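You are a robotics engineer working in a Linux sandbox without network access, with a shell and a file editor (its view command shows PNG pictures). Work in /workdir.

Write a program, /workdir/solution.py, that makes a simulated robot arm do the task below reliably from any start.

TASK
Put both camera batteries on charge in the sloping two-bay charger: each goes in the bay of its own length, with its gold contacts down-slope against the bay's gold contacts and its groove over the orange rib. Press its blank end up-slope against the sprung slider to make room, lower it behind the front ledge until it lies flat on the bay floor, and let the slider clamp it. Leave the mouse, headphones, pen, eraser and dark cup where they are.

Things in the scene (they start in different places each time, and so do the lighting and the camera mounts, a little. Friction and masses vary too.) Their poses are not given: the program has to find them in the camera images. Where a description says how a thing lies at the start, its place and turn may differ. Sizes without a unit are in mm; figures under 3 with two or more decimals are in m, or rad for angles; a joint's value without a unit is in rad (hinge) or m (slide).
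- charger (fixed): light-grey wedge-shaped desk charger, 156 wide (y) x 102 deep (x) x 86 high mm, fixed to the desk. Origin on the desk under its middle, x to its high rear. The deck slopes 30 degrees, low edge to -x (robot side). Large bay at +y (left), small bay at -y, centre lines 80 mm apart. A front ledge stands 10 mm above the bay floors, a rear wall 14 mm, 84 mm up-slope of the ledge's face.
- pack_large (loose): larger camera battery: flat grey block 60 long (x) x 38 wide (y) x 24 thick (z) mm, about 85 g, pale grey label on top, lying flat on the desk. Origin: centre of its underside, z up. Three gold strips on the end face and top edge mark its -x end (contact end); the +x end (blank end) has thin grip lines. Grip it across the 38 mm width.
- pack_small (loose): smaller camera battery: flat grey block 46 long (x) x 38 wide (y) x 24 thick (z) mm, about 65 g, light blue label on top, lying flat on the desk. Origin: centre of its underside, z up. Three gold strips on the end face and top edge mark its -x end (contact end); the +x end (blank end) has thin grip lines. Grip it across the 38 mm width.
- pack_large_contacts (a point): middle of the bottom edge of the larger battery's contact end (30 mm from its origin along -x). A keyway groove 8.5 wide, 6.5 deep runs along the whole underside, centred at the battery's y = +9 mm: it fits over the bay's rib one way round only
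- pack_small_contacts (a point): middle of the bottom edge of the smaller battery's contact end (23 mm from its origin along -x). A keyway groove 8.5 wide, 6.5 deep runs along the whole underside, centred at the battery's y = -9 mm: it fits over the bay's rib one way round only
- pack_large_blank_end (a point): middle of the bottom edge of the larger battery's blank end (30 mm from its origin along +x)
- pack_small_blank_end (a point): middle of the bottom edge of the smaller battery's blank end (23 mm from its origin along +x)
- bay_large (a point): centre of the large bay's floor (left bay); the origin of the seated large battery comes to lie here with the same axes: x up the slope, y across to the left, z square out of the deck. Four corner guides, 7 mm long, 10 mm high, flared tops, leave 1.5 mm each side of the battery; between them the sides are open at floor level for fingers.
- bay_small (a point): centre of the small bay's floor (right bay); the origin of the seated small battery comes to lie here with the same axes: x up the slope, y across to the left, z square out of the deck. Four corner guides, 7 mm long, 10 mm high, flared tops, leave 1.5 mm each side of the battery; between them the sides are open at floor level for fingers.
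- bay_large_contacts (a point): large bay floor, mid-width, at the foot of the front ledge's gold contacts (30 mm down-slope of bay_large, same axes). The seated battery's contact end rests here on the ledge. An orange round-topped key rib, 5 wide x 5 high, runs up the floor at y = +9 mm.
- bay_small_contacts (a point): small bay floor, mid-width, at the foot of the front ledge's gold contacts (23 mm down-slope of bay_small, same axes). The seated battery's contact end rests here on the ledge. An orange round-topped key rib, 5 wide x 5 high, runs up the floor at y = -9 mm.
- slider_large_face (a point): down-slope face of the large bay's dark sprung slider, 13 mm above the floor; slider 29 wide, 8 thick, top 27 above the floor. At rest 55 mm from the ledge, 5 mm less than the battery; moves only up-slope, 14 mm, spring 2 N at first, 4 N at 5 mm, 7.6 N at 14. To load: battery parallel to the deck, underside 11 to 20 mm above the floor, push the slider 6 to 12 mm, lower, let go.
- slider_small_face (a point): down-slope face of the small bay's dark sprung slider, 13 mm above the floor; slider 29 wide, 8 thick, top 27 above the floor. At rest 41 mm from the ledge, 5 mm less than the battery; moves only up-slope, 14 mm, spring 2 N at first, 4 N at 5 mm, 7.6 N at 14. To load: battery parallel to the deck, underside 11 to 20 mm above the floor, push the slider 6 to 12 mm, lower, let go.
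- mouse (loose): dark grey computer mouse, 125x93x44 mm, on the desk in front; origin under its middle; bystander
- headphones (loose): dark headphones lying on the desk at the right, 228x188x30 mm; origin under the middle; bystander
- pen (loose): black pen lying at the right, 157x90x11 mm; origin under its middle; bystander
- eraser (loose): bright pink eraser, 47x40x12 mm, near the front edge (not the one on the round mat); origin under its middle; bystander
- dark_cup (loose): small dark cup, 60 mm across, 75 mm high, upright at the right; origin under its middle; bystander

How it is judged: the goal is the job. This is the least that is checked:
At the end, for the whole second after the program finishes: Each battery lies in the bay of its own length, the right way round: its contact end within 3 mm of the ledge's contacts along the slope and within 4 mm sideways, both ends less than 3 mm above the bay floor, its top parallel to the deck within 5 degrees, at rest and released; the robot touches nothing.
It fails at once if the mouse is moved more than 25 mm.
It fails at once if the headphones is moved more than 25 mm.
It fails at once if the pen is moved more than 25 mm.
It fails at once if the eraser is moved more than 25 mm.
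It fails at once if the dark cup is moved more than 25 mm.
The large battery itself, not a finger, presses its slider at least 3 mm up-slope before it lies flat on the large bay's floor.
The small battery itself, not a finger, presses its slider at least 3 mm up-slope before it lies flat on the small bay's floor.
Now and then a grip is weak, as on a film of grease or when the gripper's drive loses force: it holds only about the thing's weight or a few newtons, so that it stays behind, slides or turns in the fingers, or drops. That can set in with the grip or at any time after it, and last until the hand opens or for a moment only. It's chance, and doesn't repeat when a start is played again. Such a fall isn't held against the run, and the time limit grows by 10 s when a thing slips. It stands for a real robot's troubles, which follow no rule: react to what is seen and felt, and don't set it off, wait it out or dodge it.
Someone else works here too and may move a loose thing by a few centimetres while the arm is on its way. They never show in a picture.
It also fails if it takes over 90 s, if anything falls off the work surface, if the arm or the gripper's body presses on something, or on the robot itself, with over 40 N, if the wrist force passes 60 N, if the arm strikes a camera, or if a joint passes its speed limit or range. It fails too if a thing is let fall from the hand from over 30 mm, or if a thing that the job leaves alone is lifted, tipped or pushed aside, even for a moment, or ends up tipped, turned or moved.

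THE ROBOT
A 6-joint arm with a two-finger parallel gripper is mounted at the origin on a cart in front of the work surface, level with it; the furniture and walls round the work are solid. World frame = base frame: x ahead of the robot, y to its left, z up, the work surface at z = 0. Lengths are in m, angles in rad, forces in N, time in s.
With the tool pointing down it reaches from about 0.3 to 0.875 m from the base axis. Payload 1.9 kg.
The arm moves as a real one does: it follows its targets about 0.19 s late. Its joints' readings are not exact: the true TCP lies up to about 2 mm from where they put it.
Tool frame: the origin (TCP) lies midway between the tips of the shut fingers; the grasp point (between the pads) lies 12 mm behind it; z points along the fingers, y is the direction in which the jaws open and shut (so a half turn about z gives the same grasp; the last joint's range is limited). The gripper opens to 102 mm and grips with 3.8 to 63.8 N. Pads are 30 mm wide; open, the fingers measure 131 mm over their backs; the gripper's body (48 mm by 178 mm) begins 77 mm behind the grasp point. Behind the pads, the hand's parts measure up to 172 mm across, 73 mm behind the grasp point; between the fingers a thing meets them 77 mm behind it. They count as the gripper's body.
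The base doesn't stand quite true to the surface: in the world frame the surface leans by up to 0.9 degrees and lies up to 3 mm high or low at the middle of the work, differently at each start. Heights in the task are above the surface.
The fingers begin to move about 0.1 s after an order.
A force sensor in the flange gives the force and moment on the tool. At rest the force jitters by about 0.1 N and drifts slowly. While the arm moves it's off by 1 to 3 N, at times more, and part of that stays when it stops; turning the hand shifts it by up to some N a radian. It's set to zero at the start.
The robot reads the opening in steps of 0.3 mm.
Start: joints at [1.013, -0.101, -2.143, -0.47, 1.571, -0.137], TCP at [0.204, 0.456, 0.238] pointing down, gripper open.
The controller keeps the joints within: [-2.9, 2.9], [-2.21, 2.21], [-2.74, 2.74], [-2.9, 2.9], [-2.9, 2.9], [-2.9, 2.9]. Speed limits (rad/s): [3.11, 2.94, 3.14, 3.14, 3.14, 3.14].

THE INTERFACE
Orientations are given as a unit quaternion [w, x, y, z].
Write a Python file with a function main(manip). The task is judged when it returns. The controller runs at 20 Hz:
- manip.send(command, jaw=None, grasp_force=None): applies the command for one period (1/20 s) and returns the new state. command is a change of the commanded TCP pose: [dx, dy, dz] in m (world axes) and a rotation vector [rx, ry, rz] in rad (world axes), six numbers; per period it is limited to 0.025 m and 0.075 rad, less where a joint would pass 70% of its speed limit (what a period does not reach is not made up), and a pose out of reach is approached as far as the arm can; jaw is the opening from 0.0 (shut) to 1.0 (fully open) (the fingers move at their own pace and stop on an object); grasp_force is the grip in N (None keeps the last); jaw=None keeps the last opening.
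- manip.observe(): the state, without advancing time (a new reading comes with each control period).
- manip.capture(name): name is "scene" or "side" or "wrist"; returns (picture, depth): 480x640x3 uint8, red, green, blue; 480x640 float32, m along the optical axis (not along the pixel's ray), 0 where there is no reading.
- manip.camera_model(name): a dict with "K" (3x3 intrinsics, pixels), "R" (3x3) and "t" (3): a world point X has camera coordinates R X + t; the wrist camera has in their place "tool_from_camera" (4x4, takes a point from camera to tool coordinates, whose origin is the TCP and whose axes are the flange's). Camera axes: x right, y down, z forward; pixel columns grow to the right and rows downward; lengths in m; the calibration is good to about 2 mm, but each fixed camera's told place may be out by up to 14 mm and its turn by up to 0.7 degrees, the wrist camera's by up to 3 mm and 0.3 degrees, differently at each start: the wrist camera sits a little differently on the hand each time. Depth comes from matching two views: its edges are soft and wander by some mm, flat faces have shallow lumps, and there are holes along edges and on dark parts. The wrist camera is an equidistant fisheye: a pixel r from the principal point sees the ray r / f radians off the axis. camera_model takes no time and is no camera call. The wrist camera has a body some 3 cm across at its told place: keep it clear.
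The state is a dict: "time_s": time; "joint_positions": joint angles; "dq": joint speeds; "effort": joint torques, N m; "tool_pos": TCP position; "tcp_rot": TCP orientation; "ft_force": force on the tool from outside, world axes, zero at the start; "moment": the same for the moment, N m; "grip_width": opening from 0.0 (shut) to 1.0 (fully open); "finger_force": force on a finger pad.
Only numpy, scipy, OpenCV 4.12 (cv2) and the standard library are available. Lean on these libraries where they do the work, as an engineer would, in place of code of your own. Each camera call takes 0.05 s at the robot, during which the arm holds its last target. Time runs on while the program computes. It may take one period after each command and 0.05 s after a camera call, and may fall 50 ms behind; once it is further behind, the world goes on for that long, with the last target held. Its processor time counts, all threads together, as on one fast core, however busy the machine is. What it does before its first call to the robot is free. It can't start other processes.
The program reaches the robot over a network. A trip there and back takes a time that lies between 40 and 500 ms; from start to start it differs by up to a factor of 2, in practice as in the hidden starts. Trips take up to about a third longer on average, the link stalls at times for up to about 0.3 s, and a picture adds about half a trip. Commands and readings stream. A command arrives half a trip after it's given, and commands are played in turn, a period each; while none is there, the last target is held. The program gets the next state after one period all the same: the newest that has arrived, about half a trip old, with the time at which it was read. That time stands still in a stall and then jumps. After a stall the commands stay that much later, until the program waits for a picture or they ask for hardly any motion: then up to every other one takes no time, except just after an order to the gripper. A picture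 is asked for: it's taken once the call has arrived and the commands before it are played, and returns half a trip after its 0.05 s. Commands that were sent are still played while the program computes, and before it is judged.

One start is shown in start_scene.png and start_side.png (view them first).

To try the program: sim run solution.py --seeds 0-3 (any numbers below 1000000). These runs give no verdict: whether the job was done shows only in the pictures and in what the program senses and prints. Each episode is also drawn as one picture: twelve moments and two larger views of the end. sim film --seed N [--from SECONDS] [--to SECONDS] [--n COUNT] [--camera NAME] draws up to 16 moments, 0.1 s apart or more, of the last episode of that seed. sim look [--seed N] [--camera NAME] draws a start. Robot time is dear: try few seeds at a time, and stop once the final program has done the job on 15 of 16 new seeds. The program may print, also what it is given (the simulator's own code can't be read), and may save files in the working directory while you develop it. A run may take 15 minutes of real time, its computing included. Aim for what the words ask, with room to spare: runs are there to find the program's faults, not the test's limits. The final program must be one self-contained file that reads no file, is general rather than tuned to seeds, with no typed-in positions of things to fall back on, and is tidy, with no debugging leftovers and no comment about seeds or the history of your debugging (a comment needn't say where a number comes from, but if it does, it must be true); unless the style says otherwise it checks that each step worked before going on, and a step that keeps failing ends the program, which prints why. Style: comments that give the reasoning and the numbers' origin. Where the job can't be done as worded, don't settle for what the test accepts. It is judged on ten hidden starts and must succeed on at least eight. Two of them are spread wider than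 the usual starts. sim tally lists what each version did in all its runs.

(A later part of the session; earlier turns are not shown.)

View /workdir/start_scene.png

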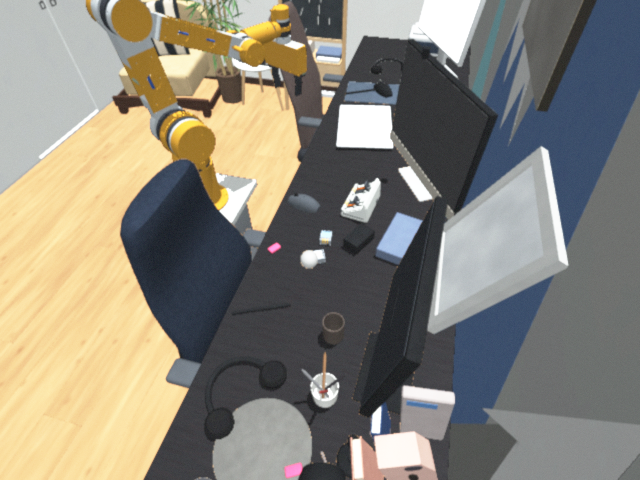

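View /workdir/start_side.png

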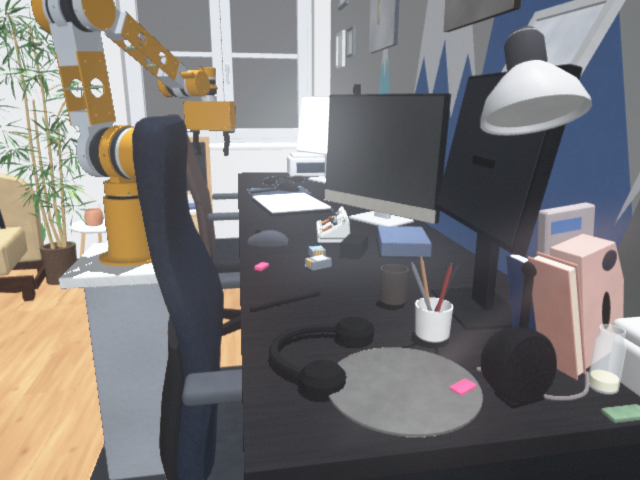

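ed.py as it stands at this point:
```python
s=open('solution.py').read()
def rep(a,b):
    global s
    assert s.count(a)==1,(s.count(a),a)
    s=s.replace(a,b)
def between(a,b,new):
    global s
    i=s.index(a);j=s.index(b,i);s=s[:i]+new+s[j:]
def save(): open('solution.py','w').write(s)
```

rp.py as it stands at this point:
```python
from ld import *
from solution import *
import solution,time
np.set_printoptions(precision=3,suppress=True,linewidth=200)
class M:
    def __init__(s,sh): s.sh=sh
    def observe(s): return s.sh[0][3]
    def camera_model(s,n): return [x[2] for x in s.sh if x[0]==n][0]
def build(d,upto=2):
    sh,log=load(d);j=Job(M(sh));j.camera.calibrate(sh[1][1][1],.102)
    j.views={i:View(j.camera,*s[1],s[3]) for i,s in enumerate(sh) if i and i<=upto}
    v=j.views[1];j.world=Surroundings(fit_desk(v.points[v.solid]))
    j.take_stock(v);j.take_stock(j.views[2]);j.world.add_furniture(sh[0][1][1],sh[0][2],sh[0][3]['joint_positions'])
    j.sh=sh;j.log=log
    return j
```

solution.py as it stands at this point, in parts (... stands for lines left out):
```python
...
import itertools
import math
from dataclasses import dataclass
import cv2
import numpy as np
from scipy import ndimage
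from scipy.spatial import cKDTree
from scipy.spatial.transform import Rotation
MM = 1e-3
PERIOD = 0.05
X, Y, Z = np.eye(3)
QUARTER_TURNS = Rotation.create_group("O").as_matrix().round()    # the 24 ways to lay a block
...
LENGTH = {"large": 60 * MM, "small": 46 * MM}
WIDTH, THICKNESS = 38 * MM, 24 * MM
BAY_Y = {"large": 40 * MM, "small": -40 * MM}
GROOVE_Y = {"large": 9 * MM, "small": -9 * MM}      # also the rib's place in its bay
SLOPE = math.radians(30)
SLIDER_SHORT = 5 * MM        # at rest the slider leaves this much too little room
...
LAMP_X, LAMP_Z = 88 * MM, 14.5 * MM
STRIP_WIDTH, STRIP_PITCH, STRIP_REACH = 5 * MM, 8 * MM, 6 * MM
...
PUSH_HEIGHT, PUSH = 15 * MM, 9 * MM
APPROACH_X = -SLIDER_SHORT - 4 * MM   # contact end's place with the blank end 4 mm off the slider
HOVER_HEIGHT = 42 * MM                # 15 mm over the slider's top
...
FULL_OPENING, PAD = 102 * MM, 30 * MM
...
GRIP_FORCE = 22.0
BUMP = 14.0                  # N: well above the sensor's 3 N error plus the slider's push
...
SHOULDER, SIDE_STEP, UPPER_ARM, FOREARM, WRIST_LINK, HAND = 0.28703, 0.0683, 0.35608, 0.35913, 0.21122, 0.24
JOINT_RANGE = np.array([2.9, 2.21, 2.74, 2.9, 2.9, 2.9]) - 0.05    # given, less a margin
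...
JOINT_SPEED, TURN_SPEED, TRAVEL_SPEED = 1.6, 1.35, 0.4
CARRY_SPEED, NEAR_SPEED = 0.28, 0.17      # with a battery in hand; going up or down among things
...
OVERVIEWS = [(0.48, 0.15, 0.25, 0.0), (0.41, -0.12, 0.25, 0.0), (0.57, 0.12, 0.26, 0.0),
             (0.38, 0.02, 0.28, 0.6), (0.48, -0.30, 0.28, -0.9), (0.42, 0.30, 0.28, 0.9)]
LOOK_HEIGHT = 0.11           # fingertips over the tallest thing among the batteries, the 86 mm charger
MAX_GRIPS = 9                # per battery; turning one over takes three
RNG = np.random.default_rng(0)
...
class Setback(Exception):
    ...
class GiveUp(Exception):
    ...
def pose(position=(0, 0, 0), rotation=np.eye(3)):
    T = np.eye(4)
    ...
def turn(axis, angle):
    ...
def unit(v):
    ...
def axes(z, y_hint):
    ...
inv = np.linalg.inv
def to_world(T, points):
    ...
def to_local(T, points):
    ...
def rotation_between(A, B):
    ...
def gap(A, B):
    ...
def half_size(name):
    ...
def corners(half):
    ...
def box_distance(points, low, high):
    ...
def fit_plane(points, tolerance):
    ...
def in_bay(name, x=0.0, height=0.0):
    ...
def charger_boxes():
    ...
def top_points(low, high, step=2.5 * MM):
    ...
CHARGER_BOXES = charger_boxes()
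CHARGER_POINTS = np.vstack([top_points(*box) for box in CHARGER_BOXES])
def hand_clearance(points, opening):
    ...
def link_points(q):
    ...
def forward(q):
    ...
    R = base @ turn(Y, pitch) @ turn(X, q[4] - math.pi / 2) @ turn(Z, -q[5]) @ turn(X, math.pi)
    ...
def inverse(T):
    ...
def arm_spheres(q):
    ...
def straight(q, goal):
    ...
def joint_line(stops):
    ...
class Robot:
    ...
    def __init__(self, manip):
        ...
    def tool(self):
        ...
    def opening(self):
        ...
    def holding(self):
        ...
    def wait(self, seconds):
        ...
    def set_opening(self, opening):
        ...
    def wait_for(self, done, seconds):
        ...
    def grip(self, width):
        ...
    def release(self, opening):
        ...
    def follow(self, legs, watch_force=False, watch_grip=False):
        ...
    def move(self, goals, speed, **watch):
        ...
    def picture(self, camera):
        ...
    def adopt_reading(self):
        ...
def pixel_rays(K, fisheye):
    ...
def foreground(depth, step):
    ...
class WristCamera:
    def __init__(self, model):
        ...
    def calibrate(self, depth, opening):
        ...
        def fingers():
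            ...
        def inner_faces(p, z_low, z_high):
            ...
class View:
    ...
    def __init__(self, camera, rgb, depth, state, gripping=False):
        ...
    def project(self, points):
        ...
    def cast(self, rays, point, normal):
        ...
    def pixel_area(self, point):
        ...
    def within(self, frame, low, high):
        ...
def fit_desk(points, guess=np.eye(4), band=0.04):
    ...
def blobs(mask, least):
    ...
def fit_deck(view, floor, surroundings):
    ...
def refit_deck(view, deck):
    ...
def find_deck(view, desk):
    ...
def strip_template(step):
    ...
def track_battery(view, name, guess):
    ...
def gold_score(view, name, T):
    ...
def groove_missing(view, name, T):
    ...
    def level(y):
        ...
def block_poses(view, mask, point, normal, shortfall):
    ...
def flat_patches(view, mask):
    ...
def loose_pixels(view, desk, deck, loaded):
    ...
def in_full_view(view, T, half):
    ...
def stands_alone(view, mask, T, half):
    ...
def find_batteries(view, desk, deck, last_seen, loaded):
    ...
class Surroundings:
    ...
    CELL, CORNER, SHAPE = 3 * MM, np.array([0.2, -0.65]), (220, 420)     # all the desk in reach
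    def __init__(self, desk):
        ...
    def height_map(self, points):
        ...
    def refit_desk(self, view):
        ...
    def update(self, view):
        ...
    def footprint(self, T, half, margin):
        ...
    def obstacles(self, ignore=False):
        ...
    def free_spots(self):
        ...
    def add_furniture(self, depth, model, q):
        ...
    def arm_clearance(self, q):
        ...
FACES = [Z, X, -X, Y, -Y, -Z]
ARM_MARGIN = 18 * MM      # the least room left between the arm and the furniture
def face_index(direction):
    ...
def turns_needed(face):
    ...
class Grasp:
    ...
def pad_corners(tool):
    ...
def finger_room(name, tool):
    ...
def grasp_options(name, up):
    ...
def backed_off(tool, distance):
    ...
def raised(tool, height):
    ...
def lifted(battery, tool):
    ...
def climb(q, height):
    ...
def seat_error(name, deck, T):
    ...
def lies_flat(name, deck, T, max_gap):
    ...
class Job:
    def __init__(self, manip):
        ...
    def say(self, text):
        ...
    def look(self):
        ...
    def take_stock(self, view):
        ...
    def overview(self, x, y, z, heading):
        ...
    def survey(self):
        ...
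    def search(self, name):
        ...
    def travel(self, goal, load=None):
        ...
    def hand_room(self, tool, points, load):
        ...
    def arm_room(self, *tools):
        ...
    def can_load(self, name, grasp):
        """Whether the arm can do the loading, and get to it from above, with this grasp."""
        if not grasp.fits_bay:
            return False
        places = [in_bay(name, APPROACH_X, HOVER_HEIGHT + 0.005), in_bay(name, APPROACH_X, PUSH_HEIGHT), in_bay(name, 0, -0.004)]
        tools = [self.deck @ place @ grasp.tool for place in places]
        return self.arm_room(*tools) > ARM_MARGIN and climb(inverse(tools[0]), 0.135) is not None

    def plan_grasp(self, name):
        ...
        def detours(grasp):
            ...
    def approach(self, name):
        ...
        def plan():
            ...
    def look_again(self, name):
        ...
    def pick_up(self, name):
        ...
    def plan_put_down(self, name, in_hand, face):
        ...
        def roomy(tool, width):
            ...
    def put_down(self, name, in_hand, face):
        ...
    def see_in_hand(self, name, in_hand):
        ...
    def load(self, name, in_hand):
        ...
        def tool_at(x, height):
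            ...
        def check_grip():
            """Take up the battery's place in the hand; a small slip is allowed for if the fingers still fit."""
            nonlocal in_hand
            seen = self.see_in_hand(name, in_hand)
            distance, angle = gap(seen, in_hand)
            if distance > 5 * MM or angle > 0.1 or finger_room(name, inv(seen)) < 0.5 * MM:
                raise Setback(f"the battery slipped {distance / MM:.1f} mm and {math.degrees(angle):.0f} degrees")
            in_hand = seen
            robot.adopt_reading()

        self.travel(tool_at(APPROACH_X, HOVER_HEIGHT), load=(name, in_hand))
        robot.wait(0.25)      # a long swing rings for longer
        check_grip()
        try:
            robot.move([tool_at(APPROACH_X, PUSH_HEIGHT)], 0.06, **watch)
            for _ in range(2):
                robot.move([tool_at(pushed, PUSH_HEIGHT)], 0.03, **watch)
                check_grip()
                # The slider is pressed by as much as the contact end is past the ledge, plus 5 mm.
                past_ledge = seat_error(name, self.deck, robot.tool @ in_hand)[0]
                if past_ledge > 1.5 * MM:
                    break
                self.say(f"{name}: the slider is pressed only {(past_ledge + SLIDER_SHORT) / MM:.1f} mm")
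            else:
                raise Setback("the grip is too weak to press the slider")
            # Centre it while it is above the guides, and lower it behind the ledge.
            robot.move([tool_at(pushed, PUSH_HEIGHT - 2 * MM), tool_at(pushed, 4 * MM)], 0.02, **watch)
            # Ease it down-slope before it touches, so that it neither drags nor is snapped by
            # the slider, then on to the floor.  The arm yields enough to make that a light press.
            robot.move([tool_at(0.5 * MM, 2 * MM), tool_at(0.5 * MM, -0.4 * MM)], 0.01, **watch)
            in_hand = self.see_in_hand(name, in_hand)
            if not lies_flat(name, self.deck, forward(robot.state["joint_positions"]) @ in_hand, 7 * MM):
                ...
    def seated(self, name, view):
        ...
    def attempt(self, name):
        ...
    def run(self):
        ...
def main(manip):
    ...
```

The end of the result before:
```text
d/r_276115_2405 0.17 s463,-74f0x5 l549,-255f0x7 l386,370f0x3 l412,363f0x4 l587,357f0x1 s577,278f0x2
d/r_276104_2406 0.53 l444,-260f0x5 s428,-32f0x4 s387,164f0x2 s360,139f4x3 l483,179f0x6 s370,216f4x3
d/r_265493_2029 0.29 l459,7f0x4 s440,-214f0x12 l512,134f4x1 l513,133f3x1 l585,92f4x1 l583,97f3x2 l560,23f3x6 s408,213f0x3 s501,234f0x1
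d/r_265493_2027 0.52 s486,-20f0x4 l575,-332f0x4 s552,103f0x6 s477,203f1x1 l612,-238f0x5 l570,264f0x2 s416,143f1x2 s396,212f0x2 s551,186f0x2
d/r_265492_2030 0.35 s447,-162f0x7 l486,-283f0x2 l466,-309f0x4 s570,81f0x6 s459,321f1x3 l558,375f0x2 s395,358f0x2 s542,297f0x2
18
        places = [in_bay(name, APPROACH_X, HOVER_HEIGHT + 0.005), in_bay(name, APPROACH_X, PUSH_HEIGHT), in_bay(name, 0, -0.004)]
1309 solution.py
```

```bash
cd /workdir; python3 - <<'E'
from ed import *
rep('''        places = [in_bay(name, APPROACH_X, HOVER_HEIGHT + 0.005), in_bay(name, APPROACH_X, PUSH_HEIGHT), in_bay(name, 0, -0.004)]
''','''        places = [in_bay(name, APPROACH_X, HOVER_HEIGHT + 0.005), in_bay(name, APPROACH_X, PUSH_HEIGHT),
                  in_bay(name, 0, -0.004)]
''')
save()
E
grep -o 'def [a-z_]*' solution.py | sort | uniq -d
python3 - <<'E'
from rp import *
j=build('d/r_274097_2291')
for i in (2,3,4):
  s=j.sh[i];v=View(j.camera,*s[1],s[3]);j.world.refit_desk(v);T=find_batteries(v,j.world.desk,j.deck,{},set())['large']
  p=to_local(T,v.points);g=(abs(p[...,0])<.031)&(abs(p[...,1]+.009)<.00425)&(p[...,2]>.008)
  d=s[1][1]+cv2.GaussianBlur(g.astype('f')*.0065,(0,0),1.5)*(s[1][1]>0);im=s[1][0].copy();m=cv2.dilate((v.gold>.1).astype('uint8'),np.ones((3,3)))>0;im[m]=im[m].max(1,keepdims=True)
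  b=find_batteries(View(j.camera,im,d,s[3]),j.world.desk,j.deck,{},set()).get('large');print(None if b is None else (inv(T)@b)[:3].round(2).ravel())
E
sim run solution.py --seeds 100-103
```

```text
def __init__
[ 1.   -0.02 -0.01 -0.   -0.02 -1.    0.03 -0.   -0.01 -0.03 -1.   -0.  ]
[ 1.    0.01 -0.    0.    0.01 -1.    0.03  0.   -0.   -0.03 -1.   -0.  ]
None
seed 100: ran (55.13 s, 2.14 s of it while the program computed)
  peaks (forces smoothed over 0.04 s; joint_speed as a share of its limit): {'wrist_N': 39.6, 'joint_speed': 0.51}
  printed:
     18.0 s  large: seated (along -0.0 mm, across 0.0 mm, height 0.5 mm, tilt 0.5 degrees)
     29.9 s  small: the battery slipped 5.0 mm and 4 degrees
     39.1 s  small: the battery stayed behind
     53.0 s  small: seated (along -0.1 mm, across -0.3 mm, height 0.7 mm, tilt 1.0 degrees)
     53.7 s  large: seated (along -0.3 mm, across -0.1 mm, height 0.6 mm, tilt 0.5 degrees)
     53.7 s  small: seated (along 0.1 mm, across -0.3 mm, height 0.7 mm, tilt 0.9 degrees)
     53.7 s  both batteries are on charge
seed 101: ran (39.96 s, 2.14 s of it while the program computed)
  peaks (forces smoothed over 0.04 s; joint_speed as a share of its limit): {'wrist_N': 9.1, 'joint_speed': 0.51}
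  printed:
     19.3 s  small: seated (along -0.1 mm, across -0.1 mm, height 0.6 mm, tilt 0.5 degrees)
     37.8 s  large: seated (along -0.0 mm, across -0.3 mm, height 0.5 mm, tilt 0.5 degrees)
     38.5 s  large: seated (along -0.0 mm, across -0.2 mm, height 0.5 mm, tilt 0.5 degrees)
     38.5 s  small: seated (along -0.1 mm, across -0.2 mm, height 0.6 mm, tilt 0.4 degrees)
     38.5 s  both batteries are on charge
seed 102: ran (36.77 s, 1.75 s of it while the program computed)
  peaks (forces smoothed over 0.04 s; joint_speed as a share of its limit): {'wrist_N': 29.85, 'joint_speed': 0.51}; upsets: ['pack_large was moved 26 mm at 4.6 s']
  printed:
     19.0 s  large: seated (along -0.1 mm, across -0.2 mm, height 0.5 mm, tilt 0.4 degrees)
     34.7 s  small: seated (along -0.0 mm, across -0.5 mm, height 0.6 mm, tilt 0.5 degrees)
     35.3 s  large: seated (along -0.3 mm, across -0.0 mm, height 0.6 mm, tilt 0.6 degrees)
     35.3 s  small: seated (along -0.0 mm, across -0.4 mm, height 0.6 mm, tilt 0.6 degrees)
     35.3 s  both batteries are on charge
seed 103: ran (59.87 s, 2.42 s of it while the program computed)
  peaks (forces smoothed over 0.04 s; joint_speed as a share of its limit): {'wrist_N': 7.77, 'joint_speed': 0.43}; upsets: ['pack_large was moved 18 mm at 4.6 s']
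  printed:
      9.4 s  small: it cannot be loaded as it lies, so it is laid down to be gripped anew
     30.2 s  small: seated (along 0.2 mm, across 0.3 mm, height 0.6 mm, tilt 0.5 degrees)
     35.9 s  large: it cannot be loaded as it lies, so it is laid down to be gripped anew
     57.8 s  large: seated (along 0.2 mm, across -0.3 mm, height 0.5 mm, tilt 0.4 degrees)
     58.4 s  large: seated (along 0.2 mm, across 0.0 mm, height 0.5 mm, tilt 0.5 degrees)
     58.4 s  small: seated (along 0.1 mm, across -0.1 mm, height 0.5 mm, tilt 0.3 degrees)
     58.4 s  both batteries are on charge
seed 100 drawn, picture: /workdir/pics/film_29_100.png
seed 101 drawn, picture: /workdir/pics/film_29_101.png
seed 102 drawn, picture: /workdir/pics/film_29_102.png
seed 103 drawn, picture: /workdir/pics/film_29_103.png
4 run
```

```bash
cd /workdir; cat solution.py rec.py > dev.py; sim run dev.py --seeds 100,102 | cut -c1-200
```

```text
seed 100: ran (38.83 s, 1.69 s of it while the program computed)
  peaks (forces smoothed over 0.04 s; joint_speed as a share of its limit): {'wrist_N': 13.71, 'joint_speed': 0.51}
  printed:
    d/r_287232_2817
    cal 1.0023 [ 0.9 -1.6 -1. ]
      4.1 s     pick large at [0.486 0.038 0.013] yaw -53 up [0.01 0.02 1.  ] cost 0.3 tips [ 0.  0. -6.] z [ 0.  0. -1.] open 54 direct True arm 0.125
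      9.6 s     picked
     12.5 s     inhand [-0.5 -0.3 -5.4] d [-0.5 -0.3  0.6] 0.1deg  bay [-9.2  0.  43.8] 0.2 F [-3.9  0.9 -0. ] lag [ 0.1 -0.9  0.6] deck [526.  267.4  26.6] ff 22
     14.6 s     inhand [-2.6 -0.3 -5.2] d [-2.  -0.   0.2] 1.4deg  bay [ 0.7  0.1 14.8] 1.4 F [-8.6  0.8  1. ] lag [-0.5  0.1 -0.3] deck [526.1 267.4  27.2] ff 22
     14.6 s  large: the slider is pressed only 5.7 mm
     15.6 s     inhand [-2.6 -0.3 -5.2] d [0. 0. 0.] 0.1deg  bay [ 4.4 -0.4 14.9] 0.1 F [-10.5   0.4  -0.7] lag [ 0.3 -0.3 -0. ] deck [526.  267.6  27.3] ff 22
     17.8 s     inhand [-2.5 -0.3 -5.2] d [ 0.  0. -0.] 0.1deg  bay [0.7 0.8 0.3] 0.1 F [-8.4  1.6  2.2] lag [0.2 0.7 0.6] deck [526.1 267.4  27.2] ff 22
     19.2 s  large: seated (along -0.3 mm, across 0.7 mm, height 0.5 mm, tilt 0.4 degrees)
     19.2 s     pick small at [ 0.446 -0.328  0.012] yaw 34 up [0.02 0.   1.  ] cost 2.3 tips [-8. -0. -1.] z [-0.34  0.   -0.94] open 54 direct True arm 0.039
     27.3 s     picked
     31.1 s     inhand [ 8.1 -0.3 -0.2] d [ 0.8 -0.3  3.3] 3.2deg  bay [-9.3  0.  40. ] 3.3 F [-3.3  0.9  1.2] lag [0.3 0.2 0.3] deck [525.9 268.   27.3] ff 22
     33.0 s     inhand [ 8.3 -0.3 -0.3] d [ 0.2  0.  -0.1] 0.1deg  bay [ 3.1  0.2 14.7] 0.2 F [-9.4  1.5  2.1] lag [-0.9  0.1 -0.3] deck [525.9 267.9  27.5] ff 22
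     35.2 s     inhand [ 8.3 -0.2 -0.3] d [ 0.  0. -0.] 0.2deg  bay [ 1.4 -0.2  0.3] 0.3 F [-9.8 -1.9 13.9] lag [ 0.8 -0.3  0.6] deck [526.  267.8  27.6] ff 22
          FORCE 35.9 [12.  0. -8.] [0.524 0.227 0.049]
     36.6 s  small: seated (along 0.1 mm, across -0.5 mm, height 0.8 mm, tilt 0.9 degrees)
     37.3 s  large: seated (along -0.5 mm, across 0.5 mm, height 0.4 mm, tilt 0.0 degrees)
     37.3 s  small: seated (along 0.0 mm, across -0.5 mm, height 0.8 mm, tilt 0.7 degrees)
     37.3 s  both batteries are on charge
seed 102: ran (36.78 s, 2.27 s of it while the program computed)
  peaks (forces smoothed over 0.04 s; joint_speed as a share of its limit): {'wrist_N': 29.44, 'joint_speed': 0.51}; upsets: ['pack_large was moved 26 mm at 4.6 s']
  printed:
    d/r_287236_2818
    cal 1.0015 [-1.9 -1.6 -3.4]
      3.9 s     pick large at [ 0.544 -0.179  0.011] yaw -57 up [-0.01 -0.    1.  ] cost 0.3 tips [ 0.  0. -6.] z [ 0.  0. -1.] open 54 direct True arm 0.090
      9.3 s     picked
     13.7 s     inhand [-0.8  0.  -5.5] d [-0.8  0.   0.5] 0.1deg  bay [-8.3 -1.1 44.6] 0.5 F [-0.1  0.4 -0.8] lag [ 0.8 -0.6  1. ] deck [415.2 164.1  28.2] ff 22
     15.6 s     inhand [-0.8  0.  -5.5] d [-0.  0. -0.] 0.0deg  bay [ 2.4  0.2 14.2] 0.2 F [-5.6 -0.   0.1] lag [-1.1 -0.  -0.7] deck [415.5 163.8  28.7] ff 22
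     17.7 s     inhand [-0.7 -0.2 -5.5] d [ 0.  -0.2  0. ] 0.1deg  bay [1.4 0.1 0.3] 0.2 F [-6.4 -1.4  6.8] lag [ 0.8 -0.1  0.6] deck [415.4 163.8  28.6] ff 22
     19.0 s  large: seated (along -0.0 mm, across -0.0 mm, height 0.6 mm, tilt 0.6 degrees)
     19.0 s     pick small at [ 0.476 -0.094  0.011] yaw -64 up [ 0.01 -0.01  1.  ] cost 2.7 tips [-8.  0.  1.] z [-0.5   0.   -0.87] open 54 direct True arm 0.083
     26.2 s     picked
     29.4 s     inhand [ 8.2  0.  -2.3] d [0.5 0.  0.4] 0.1deg  bay [-7.4 -0.4 41.2] 0.2 F [ 0.2  0.2 -1. ] lag [ 0.9 -0.1  0.4] deck [414.7 164.3  29.1] ff 22
     31.3 s     inhand [ 8.   0.  -2.1] d [-0.2  0.   0.2] 0.1deg  bay [ 2.2  0.3 14.8] 0.3 F [-5.7 -0.3 -0.8] lag [-0.8  0.1 -0.2] deck [415.4 164.1  29.5] ff 22
          FORCE 33.1 [-17.  -2.  21.] [0.419 0.123 0.05 ]
     33.4 s     inhand [ 8.2 -0.  -2.3] d [ 0.2 -0.1 -0.2] 0.2deg  bay [ 1.9 -0.1  0.3] 0.3 F [-10.7  -4.3  26.6] lag [ 0.8 -0.3  0.5] deck [415.2 164.   29.5] ff 22
          FORCE 34.1 [ 23.   2. -19.] [0.412 0.123 0.057]
     34.7 s  small: seated (along -0.0 mm, across 0.1 mm, height 0.6 mm, tilt 0.5 degrees)
     35.3 s  large: seated (along -0.2 mm, across 0.5 mm, height 0.6 mm, tilt 0.7 degrees)
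     35.3 s  small: seated (along -0.0 mm, across 0.2 mm, height 0.6 mm, tilt 0.8 degrees)
     35.3 s  both batteries are on charge
seed 100 drawn, picture: /workdir/pics/film_31_100.png
seed 102 drawn, picture: /workdir/pics/film_31_102.png
2 run
```

```bash
cd /workdir; python3 - <<'E'
from ed import *
between("            # Centre it while it is above","            in_hand = self.see_in_hand(name, in_hand)\n            if not lies_flat",'''            force_aloft = np.array(robot.state["ft_force"])
            # Centre it while it is above the guides, and lower it behind the ledge.
            robot.move([tool_at(pushed, PUSH_HEIGHT - 2 * MM), tool_at(pushed, 4 * MM)], 0.02, **watch)
            # Ease it down-slope before it touches, so that it neither drags nor is snapped by the slider.
            robot.move([tool_at(0.5 * MM, 2 * MM), tool_at(0.5 * MM, 0.8 * MM)], 0.01, **watch)
            # Feel for the floor in small steps: the arm can be as stiff as 40 N per mm (measured).
            # Rubbing on the slider accounts for up to 2 N, so 4 N is the floor.
            for height in (0.3 * MM, -0.1 * MM, -0.5 * MM):
                robot.move([tool_at(0.5 * MM, height)], 0.01, watch_grip=True)
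                robot.wait(0.3)
                if (robot.state["ft_force"] - force_aloft) @ self.deck[:3, 2] > 4:
                    break
''')
save()
E
sim run solution.py --seeds 102,200-202
```

```text
seed 102: ran (39.69 s, 1.7 s of it while the program computed)
  peaks (forces smoothed over 0.04 s; joint_speed as a share of its limit): {'wrist_N': 16.66, 'joint_speed': 0.51}; upsets: ['pack_large was moved 26 mm at 4.6 s']
  printed:
     15.5 s  large: the slider is pressed only 4.9 mm
     20.9 s  large: seated (along -0.0 mm, across 0.5 mm, height 0.5 mm, tilt 0.5 degrees)
     37.7 s  small: seated (along 0.0 mm, across 0.1 mm, height 0.6 mm, tilt 0.2 degrees)
     38.3 s  large: seated (along -0.1 mm, across 0.7 mm, height 0.5 mm, tilt 0.4 degrees)
     38.3 s  small: seated (along 0.0 mm, across 0.2 mm, height 0.6 mm, tilt 0.6 degrees)
     38.3 s  both batteries are on charge
seed 200: ran (43.74 s, 1.81 s of it while the program computed)
  peaks (forces smoothed over 0.04 s; joint_speed as a share of its limit): {'wrist_N': 12.33, 'joint_speed': 0.43}
  printed:
     23.1 s  large: seated (along -0.0 mm, across 0.6 mm, height 0.5 mm, tilt 0.6 degrees)
     41.6 s  small: seated (along -0.2 mm, across -0.0 mm, height 0.9 mm, tilt 0.7 degrees)
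     42.3 s  large: seated (along -0.1 mm, across 0.7 mm, height 0.5 mm, tilt 0.4 degrees)
     42.3 s  small: seated (along 0.1 mm, across -0.1 mm, height 0.9 mm, tilt 0.9 degrees)
     42.3 s  both batteries are on charge
seed 201: ran (38.86 s, 1.48 s of it while the program computed)
  peaks (forces smoothed over 0.04 s; joint_speed as a share of its limit): {'wrist_N': 7.35, 'joint_speed': 0.5}
  printed:
     21.2 s  large: seated (along -0.0 mm, across -0.3 mm, height 0.4 mm, tilt 0.5 degrees)
     36.9 s  small: seated (along 0.2 mm, across 0.6 mm, height 0.6 mm, tilt 0.5 degrees)
     37.4 s  large: seated (along 0.2 mm, across -0.1 mm, height 0.5 mm, tilt 0.5 degrees)
     37.4 s  small: seated (along 0.2 mm, across 0.7 mm, height 0.6 mm, tilt 0.5 degrees)
     37.4 s  both batteries are on charge
seed 202: ran (40.28 s, 1.43 s of it while the program computed)
  peaks (forces smoothed over 0.04 s; joint_speed as a share of its limit): {'wrist_N': 8.97, 'joint_speed': 0.44}
  printed:
     22.4 s  large: seated (along -0.2 mm, across 0.5 mm, height 0.6 mm, tilt 0.6 degrees)
     38.3 s  small: seated (along -0.0 mm, across -0.3 mm, height 0.6 mm, tilt 0.5 degrees)
     38.9 s  large: seated (along -0.1 mm, across 0.4 mm, height 0.5 mm, tilt 0.4 degrees)
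     38.9 s  small: seated (along 0.0 mm, across -0.3 mm, height 0.6 mm, tilt 0.6 degrees)
     38.9 s  both batteries are on charge
seed 102 drawn, picture: /workdir/pics/film_35_102.png
seed 200 drawn, picture: /workdir/pics/film_35_200.png
seed 201 drawn, picture: /workdir/pics/film_35_201.png
seed 202 drawn, picture: /workdir/pics/film_35_202.png
4 run
```

```bash
cd /workdir; sim run solution.py --seeds 203-208 | grep -v drawn
```

```text
seed 203: ran (48.52 s, 1.87 s of it while the program computed)
  peaks (forces smoothed over 0.04 s; joint_speed as a share of its limit): {'wrist_N': 8.43, 'joint_speed': 0.51}; upsets: ['pack_large was moved 23 mm at 5.1 s']
  printed:
     19.3 s  large: seated (along 0.4 mm, across 0.8 mm, height 0.2 mm, tilt 0.4 degrees)
     25.5 s  small: it cannot be loaded as it lies, so it is laid down to be gripped anew
     46.5 s  small: seated (along 0.5 mm, across -0.1 mm, height 0.4 mm, tilt 0.7 degrees)
     47.1 s  large: seated (along 0.4 mm, across 0.8 mm, height 0.2 mm, tilt 0.3 degrees)
     47.1 s  small: seated (along 0.4 mm, across -0.2 mm, height 0.4 mm, tilt 0.6 degrees)
     47.1 s  both batteries are on charge
seed 204: ran (42.48 s, 1.72 s of it while the program computed)
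  peaks (forces smoothed over 0.04 s; joint_speed as a share of its limit): {'wrist_N': 7.71, 'joint_speed': 0.43}
  printed:
     21.0 s  large: seated (along -0.2 mm, across 0.8 mm, height 0.6 mm, tilt 0.6 degrees)
     34.4 s  small: the slider is pressed only 5.5 mm
     40.3 s  small: seated (along -0.0 mm, across 0.6 mm, height 0.6 mm, tilt 0.6 degrees)
     41.0 s  large: seated (along -0.1 mm, across 0.7 mm, height 0.4 mm, tilt 0.3 degrees)
     41.0 s  small: seated (along 0.0 mm, across 0.6 mm, height 0.6 mm, tilt 0.7 degrees)
     41.0 s  both batteries are on charge
seed 205: ran (40.69 s, 1.44 s of it while the program computed)
  peaks (forces smoothed over 0.04 s; joint_speed as a share of its limit): {'wrist_N': 10.16, 'joint_speed': 0.51}; upsets: ['pack_large was moved 21 mm at 5.0 s']
  printed:
     20.5 s  large: seated (along -0.3 mm, across -0.2 mm, height 0.5 mm, tilt 0.4 degrees)
     38.5 s  small: seated (along -0.3 mm, across 0.2 mm, height 0.5 mm, tilt 0.5 degrees)
     39.2 s  large: seated (along -0.1 mm, across -0.2 mm, height 0.5 mm, tilt 0.5 degrees)
     39.2 s  small: seated (along -0.3 mm, across 0.0 mm, height 0.5 mm, tilt 0.4 degrees)
     39.2 s  both batteries are on charge
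seed 206: ran (46.57 s, 2.61 s of it while the program computed)
  peaks (forces smoothed over 0.04 s; joint_speed as a share of its limit): {'wrist_N': 10.02, 'joint_speed': 0.45}; upsets: ['pack_large was moved 22 mm at 26.2 s']
  printed:
     23.0 s  small: seated (along -0.5 mm, across 0.1 mm, height 0.7 mm, tilt 0.7 degrees)
     27.0 s  large: it is not where it was
     44.5 s  large: seated (along -0.5 mm, across -0.0 mm, height 0.5 mm, tilt 0.5 degrees)
     45.1 s  large: seated (along -0.6 mm, across 0.0 mm, height 0.5 mm, tilt 0.5 degrees)
     45.1 s  small: seated (along -0.3 mm, across 0.1 mm, height 0.8 mm, tilt 0.7 degrees)
     45.1 s  both batteries are on charge
seed 207: ran (64.12 s, 2.05 s of it while the program computed)
  peaks (forces smoothed over 0.04 s; joint_speed as a share of its limit): {'wrist_N': 9.52, 'joint_speed': 0.51}; upsets: ['pack_large was moved 16 mm at 3.3 s']
  printed:
     21.1 s  small: seated (along 0.3 mm, across -0.3 mm, height 0.5 mm, tilt 0.7 degrees)
     29.3 s  large: it cannot be loaded as it lies, so it is laid down to be gripped anew
     44.0 s  large: the battery slipped 5.5 mm and 1 degrees
     62.0 s  large: seated (along -0.1 mm, across 0.0 mm, height 0.5 mm, tilt 0.3 degrees)
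     62.7 s  large: seated (along -0.2 mm, across -0.3 mm, height 0.4 mm, tilt 0.1 degrees)
     62.7 s  small: seated (along 0.0 mm, across -0.5 mm, height 0.6 mm, tilt 0.7 degrees)
     62.7 s  both batteries are on charge
seed 208: ran (59.2 s, 3.12 s of it while the program computed)
  peaks (forces smoothed over 0.04 s; joint_speed as a share of its limit): {'wrist_N': 7.92, 'joint_speed': 0.49}
  printed:
     21.7 s  small: seated (along 0.0 mm, across 0.1 mm, height 0.4 mm, tilt 0.7 degrees)
     29.4 s  large: the battery stayed behind
     36.9 s  large: the battery stayed behind
     57.1 s  large: seated (along -0.3 mm, across -0.0 mm, height 0.4 mm, tilt 0.5 degrees)
     57.7 s  large: seated (along -0.1 mm, across 0.0 mm, height 0.4 mm, tilt 0.3 degrees)
     57.7 s  small: seated (along -0.2 mm, across -0.0 mm, height 0.5 mm, tilt 0.9 degrees)
     57.7 s  both batteries are on charge
6 run
```

```bash
cd /workdir; sim run solution.py --seeds 209-215 | grep -v 'seated (along.*zzz'
```

```text
seed 209: ran (59.18 s, 2.67 s of it while the program computed)
  peaks (forces smoothed over 0.04 s; joint_speed as a share of its limit): {'wrist_N': 8.05, 'joint_speed': 0.44}
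  printed:
     11.2 s  large: the battery stayed behind
     33.7 s  large: seated (along 0.2 mm, across 0.3 mm, height 0.5 mm, tilt 0.4 degrees)
     57.2 s  small: seated (along 0.0 mm, across 0.0 mm, height 0.5 mm, tilt 0.6 degrees)
     57.7 s  large: seated (along 0.1 mm, across 0.3 mm, height 0.5 mm, tilt 0.3 degrees)
     57.7 s  small: seated (along 0.0 mm, across -0.1 mm, height 0.5 mm, tilt 0.7 degrees)
     57.7 s  both batteries are on charge
seed 210: ran (49.66 s, 1.94 s of it while the program computed)
  peaks (forces smoothed over 0.04 s; joint_speed as a share of its limit): {'wrist_N': 8.35, 'joint_speed': 0.5}; upsets: ['pack_large was moved 23 mm at 5.2 s']
  printed:
     21.2 s  large: seated (along -0.1 mm, across 0.6 mm, height 0.6 mm, tilt 0.4 degrees)
     26.8 s  small: it cannot be loaded as it lies, so it is laid down to be gripped anew
     47.6 s  small: seated (along 0.0 mm, across 0.2 mm, height 0.6 mm, tilt 0.7 degrees)
     48.2 s  large: seated (along -0.2 mm, across 0.6 mm, height 0.6 mm, tilt 0.4 degrees)
     48.2 s  small: seated (along -0.1 mm, across 0.3 mm, height 0.5 mm, tilt 0.5 degrees)
     48.2 s  both batteries are on charge
seed 211: ran (52.08 s, 2.08 s of it while the program computed)
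  peaks (forces smoothed over 0.04 s; joint_speed as a share of its limit): {'wrist_N': 8.39, 'joint_speed': 0.44}; upsets: ['pack_large was moved 22 mm at 5.2 s']
  printed:
     16.2 s  large: the slider is pressed only 6.1 mm
     21.6 s  large: seated (along -0.4 mm, across 0.6 mm, height 0.5 mm, tilt 0.4 degrees)
     28.9 s  small: it cannot be loaded as it lies, so it is laid down to be gripped anew
     50.1 s  small: seated (along -0.1 mm, across 0.4 mm, height 0.8 mm, tilt 0.3 degrees)
     50.7 s  large: seated (along -0.4 mm, across 0.5 mm, height 0.5 mm, tilt 0.2 degrees)
     50.7 s  small: seated (along -0.2 mm, across 0.5 mm, height 0.8 mm, tilt 0.1 degrees)
     50.7 s  both batteries are on charge
seed 212: ran (39.58 s, 1.77 s of it while the program computed)
  peaks (forces smoothed over 0.04 s; joint_speed as a share of its limit): {'wrist_N': 8.38, 'joint_speed': 0.41}
  printed:
     20.9 s  large: seated (along 0.1 mm, across -0.0 mm, height 0.4 mm, tilt 0.2 degrees)
     37.5 s  small: seated (along -0.0 mm, across -0.1 mm, height 0.5 mm, tilt 0.6 degrees)
     38.1 s  large: seated (along -0.1 mm, across -0.1 mm, height 0.4 mm, tilt 0.4 degrees)
     38.1 s  small: seated (along 0.0 mm, across -0.1 mm, height 0.6 mm, tilt 0.7 degrees)
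     38.1 s  both batteries are on charge
seed 213: ran (40.76 s, 1.45 s of it while the program computed)
  peaks (forces smoothed over 0.04 s; joint_speed as a share of its limit): {'wrist_N': 9.09, 'joint_speed': 0.43}
  printed:
     21.4 s  large: seated (along -0.1 mm, across 0.3 mm, height 0.4 mm, tilt 0.3 degrees)
     38.7 s  small: seated (along -0.0 mm, across 0.2 mm, height 0.5 mm, tilt 0.5 degrees)
     39.3 s  large: seated (along -0.2 mm, across 0.6 mm, height 0.4 mm, tilt 0.2 degrees)
     39.3 s  small: seated (along 0.0 mm, across 0.4 mm, height 0.6 mm, tilt 0.7 degrees)
     39.3 s  both batteries are on charge
seed 214: ran (38.46 s, 1.31 s of it while the program computed)
  peaks (forces smoothed over 0.04 s; joint_speed as a share of its limit): {'wrist_N': 9.91, 'joint_speed': 0.5}; upsets: ['pack_large was moved 24 mm at 4.2 s']
  printed:
     20.1 s  large: seated (along -0.1 mm, across 0.0 mm, height 0.5 mm, tilt 0.4 degrees)
     36.5 s  small: seated (along -0.0 mm, across -0.5 mm, height 0.5 mm, tilt 0.6 degrees)
     37.1 s  large: seated (along -0.1 mm, across 0.3 mm, height 0.5 mm, tilt 0.3 degrees)
     37.1 s  small: seated (along -0.0 mm, across -0.4 mm, height 0.6 mm, tilt 0.6 degrees)
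     37.1 s  both batteries are on charge
seed 215: ran (39.61 s, 1.19 s of it while the program computed)
  peaks (forces smoothed over 0.04 s; joint_speed as a share of its limit): {'wrist_N': 8.17, 'joint_speed': 0.48}; upsets: ['pack_large was moved 25 mm at 2.9 s']
  printed:
     19.6 s  large: seated (along 0.3 mm, across 0.5 mm, height 0.4 mm, tilt 0.6 degrees)
     37.5 s  small: seated (along 0.4 mm, across 0.0 mm, height 0.4 mm, tilt 0.4 degrees)
     38.1 s  large: seated (along 0.7 mm, across 0.5 mm, height 0.4 mm, tilt 0.4 degrees)
     38.1 s  small: seated (along 0.2 mm, across -0.0 mm, height 0.4 mm, tilt 0.4 degrees)
     38.1 s  both batteries are on charge
seed 209 drawn, picture: /workdir/pics/film_48_209.png
seed 210 drawn, picture: /workdir/pics/film_48_210.png
seed 211 drawn, picture: /workdir/pics/film_48_211.png
seed 212 drawn, picture: /workdir/pics/film_48_212.png
seed 213 drawn, picture: /workdir/pics/film_48_213.png
seed 214 drawn, picture: /workdir/pics/film_48_214.png
seed 215 drawn, picture: /workdir/pics/film_48_215.png
7 run
```

```bash
cd /workdir && sim tally | tail -40; ls -lt pics | head -8; ls -l solution.py
```

View /workdir/pics/film_48_209.png

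```text
versions 1-1: 2 runs
version 2, p1.py: 2 runs, on seeds 0-1; peak wrist force 2 N, highest fall 0 mm, largest shift of a thing to be left alone 0 mm
version 3, dev.py: 2 runs, on seeds 0-1; peak wrist force 15 N, highest fall 0 mm, largest shift of a thing to be left alone 0 mm
version 4, dev.py: 2 runs, on seeds 0-1; peak wrist force 10 N, highest fall 0 mm, largest shift of a thing to be left alone 0 mm
version 5, dev.py: 4 runs, on seeds 8-11; peak wrist force 28 N, highest fall 0 mm, largest shift of a thing to be left alone 0 mm
version 6, dev.py: 3 runs, on seeds 12-14; peak wrist force 36 N, highest fall 62 mm, largest shift of a thing to be left alone 0 mm
version 7, dev.py: 3 runs, on seeds 12-14; peak wrist force 16 N, highest fall 60 mm, largest shift of a thing to be left alone 0 mm
version 8, dev.py: 4 runs, on seeds 15,17,25,33; peak wrist force 10 N, highest fall 0 mm, largest shift of a thing to be left alone 0 mm
version 9, dev.py: 2 runs, on seeds 36-37; peak wrist force 67 N, highest fall 18 mm, largest shift of a thing to be left alone 17 mm
version 10, dev.py: 1 runs, on seeds 37; peak wrist force 8 N, highest fall 13 mm, largest shift of a thing to be left alone 14 mm
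version 11, solution.py: 4 runs, on seeds 100-103; peak wrist force 40 N, highest fall 0 mm, largest shift of a thing to be left alone 0 mm
version 12, dev.py: 2 runs, on seeds 100,102; peak wrist force 29 N, highest fall 0 mm, largest shift of a thing to be left alone 0 mm
version 13, solution.py as it stands: 17 runs, on seeds 102,200-215; peak wrist force 17 N, highest fall 0 mm, largest shift of a thing to be left alone 0 mm
total 41832
-rw-r--r-- 1 agent agent 556915 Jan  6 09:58 film_48_215.png
-rw-r--r-- 1 agent agent 590150 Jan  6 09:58 film_48_214.png
-rw-r--r-- 1 agent agent 608627 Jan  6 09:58 film_48_213.png
-rw-r--r-- 1 agent agent 578428 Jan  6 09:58 film_48_212.png
-rw-r--r-- 1 agent agent 603510 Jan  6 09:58 film_48_211.png
-rw-r--r-- 1 agent agent 593418 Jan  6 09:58 film_48_210.png
-rw-r--r-- 1 agent agent 584737 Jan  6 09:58 film_48_209.png
-rw-r--r-- 1 agent agent 65663 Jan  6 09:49 solution.py
```

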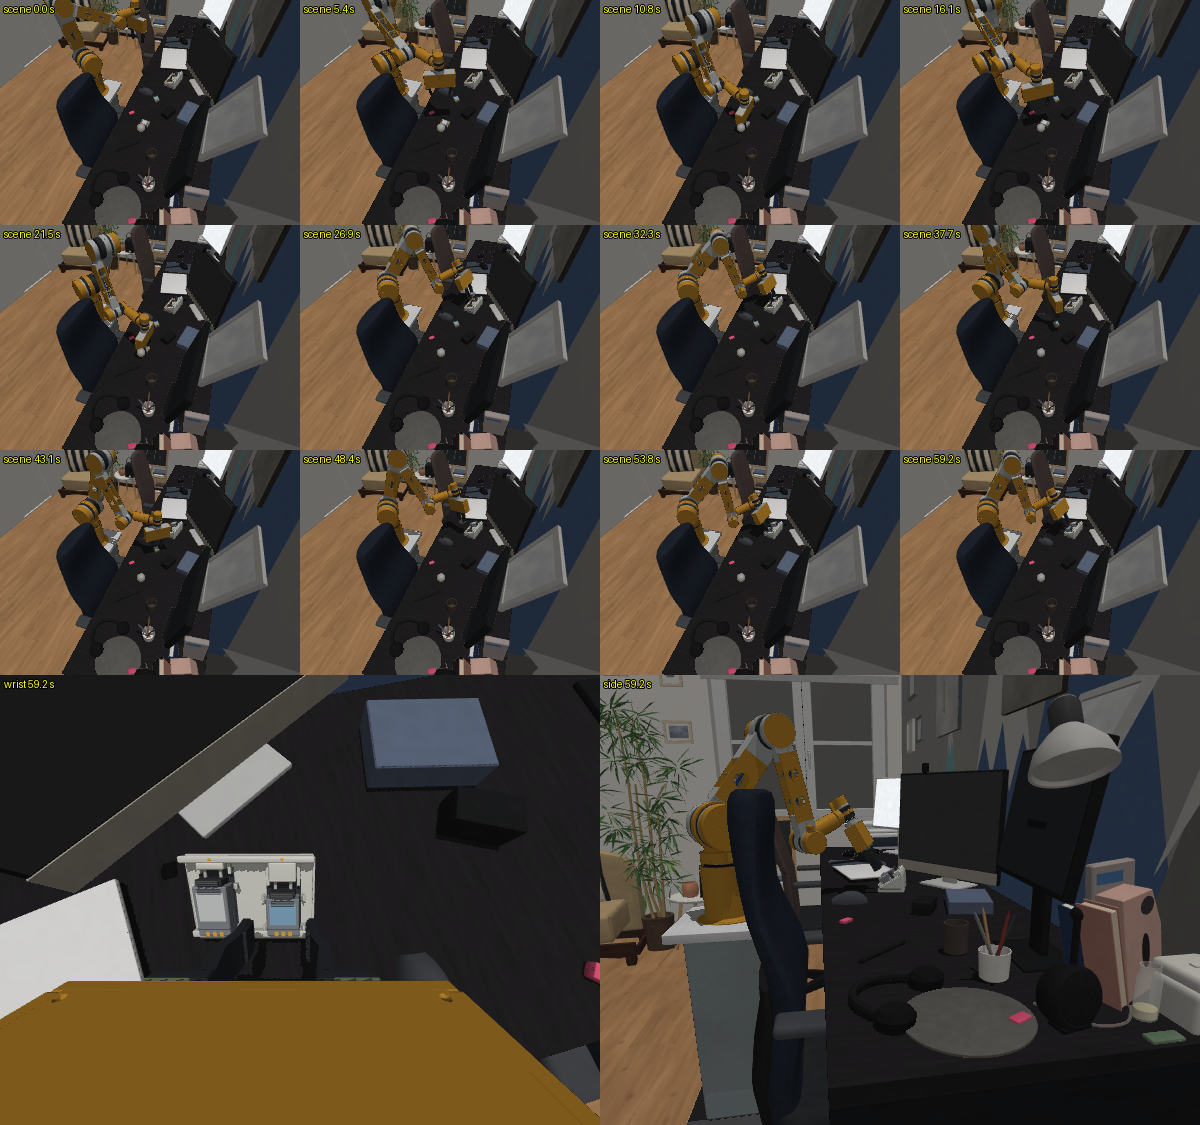

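```bash
cd /tmp/bash_jobs.$UID 2>/dev/null && for d in $(ls -tr); do if grep -qiE "^seed [0-9]+|seed [0-9]+:" $d/stdout 2>/dev/null; then echo "== $d"; grep -iE "seed [0-9]+|both|stopp|giv|done" $d/stdout | cut -c1-170 | head -14; fi; done | tail -150
```

View /workdir/pics/film_48_211.png

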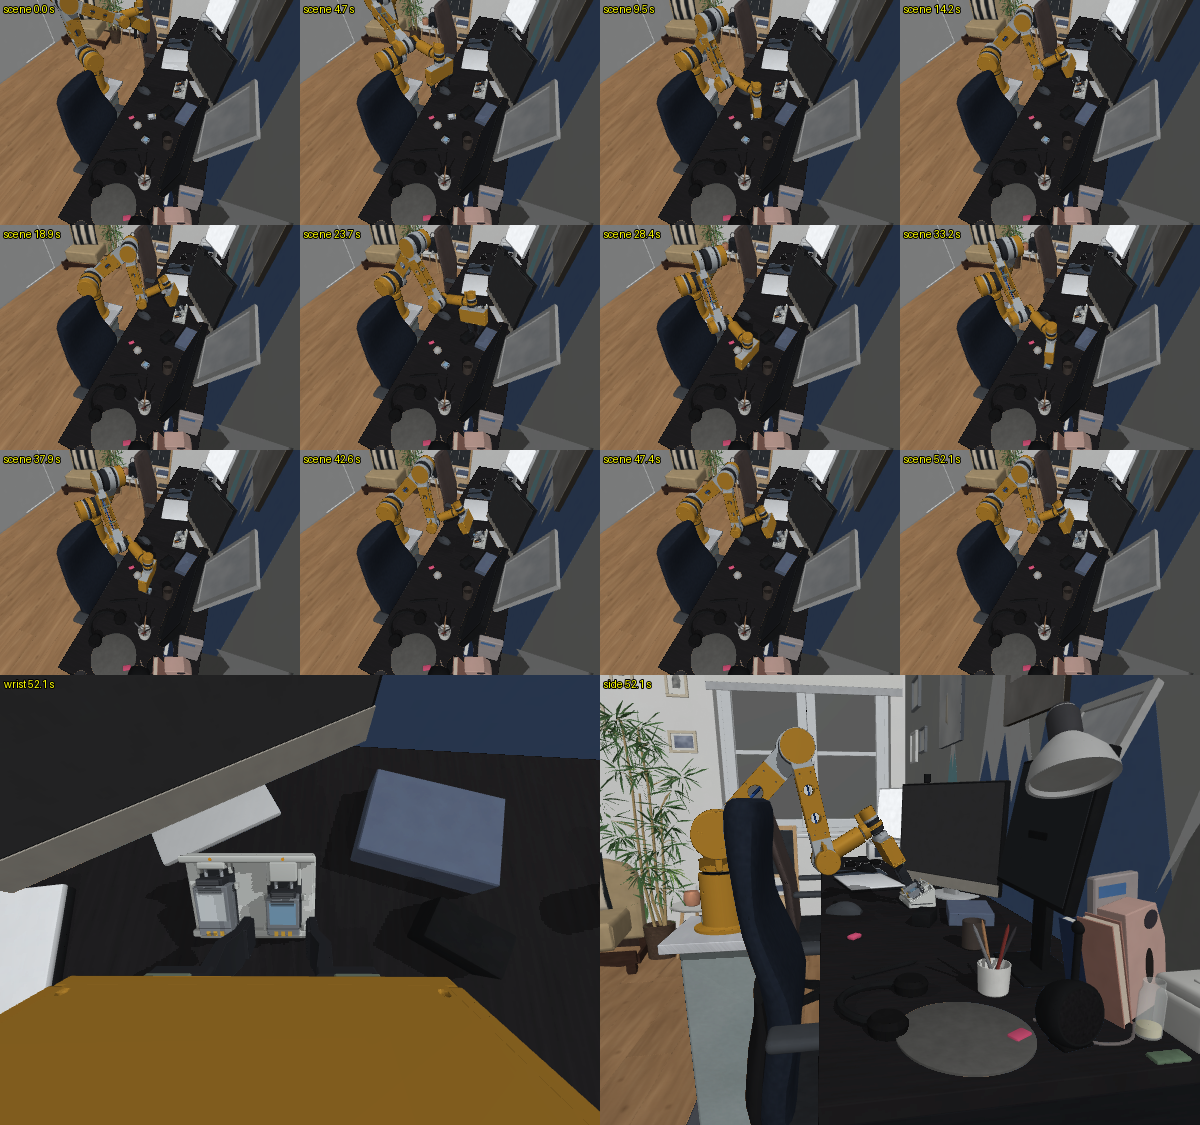

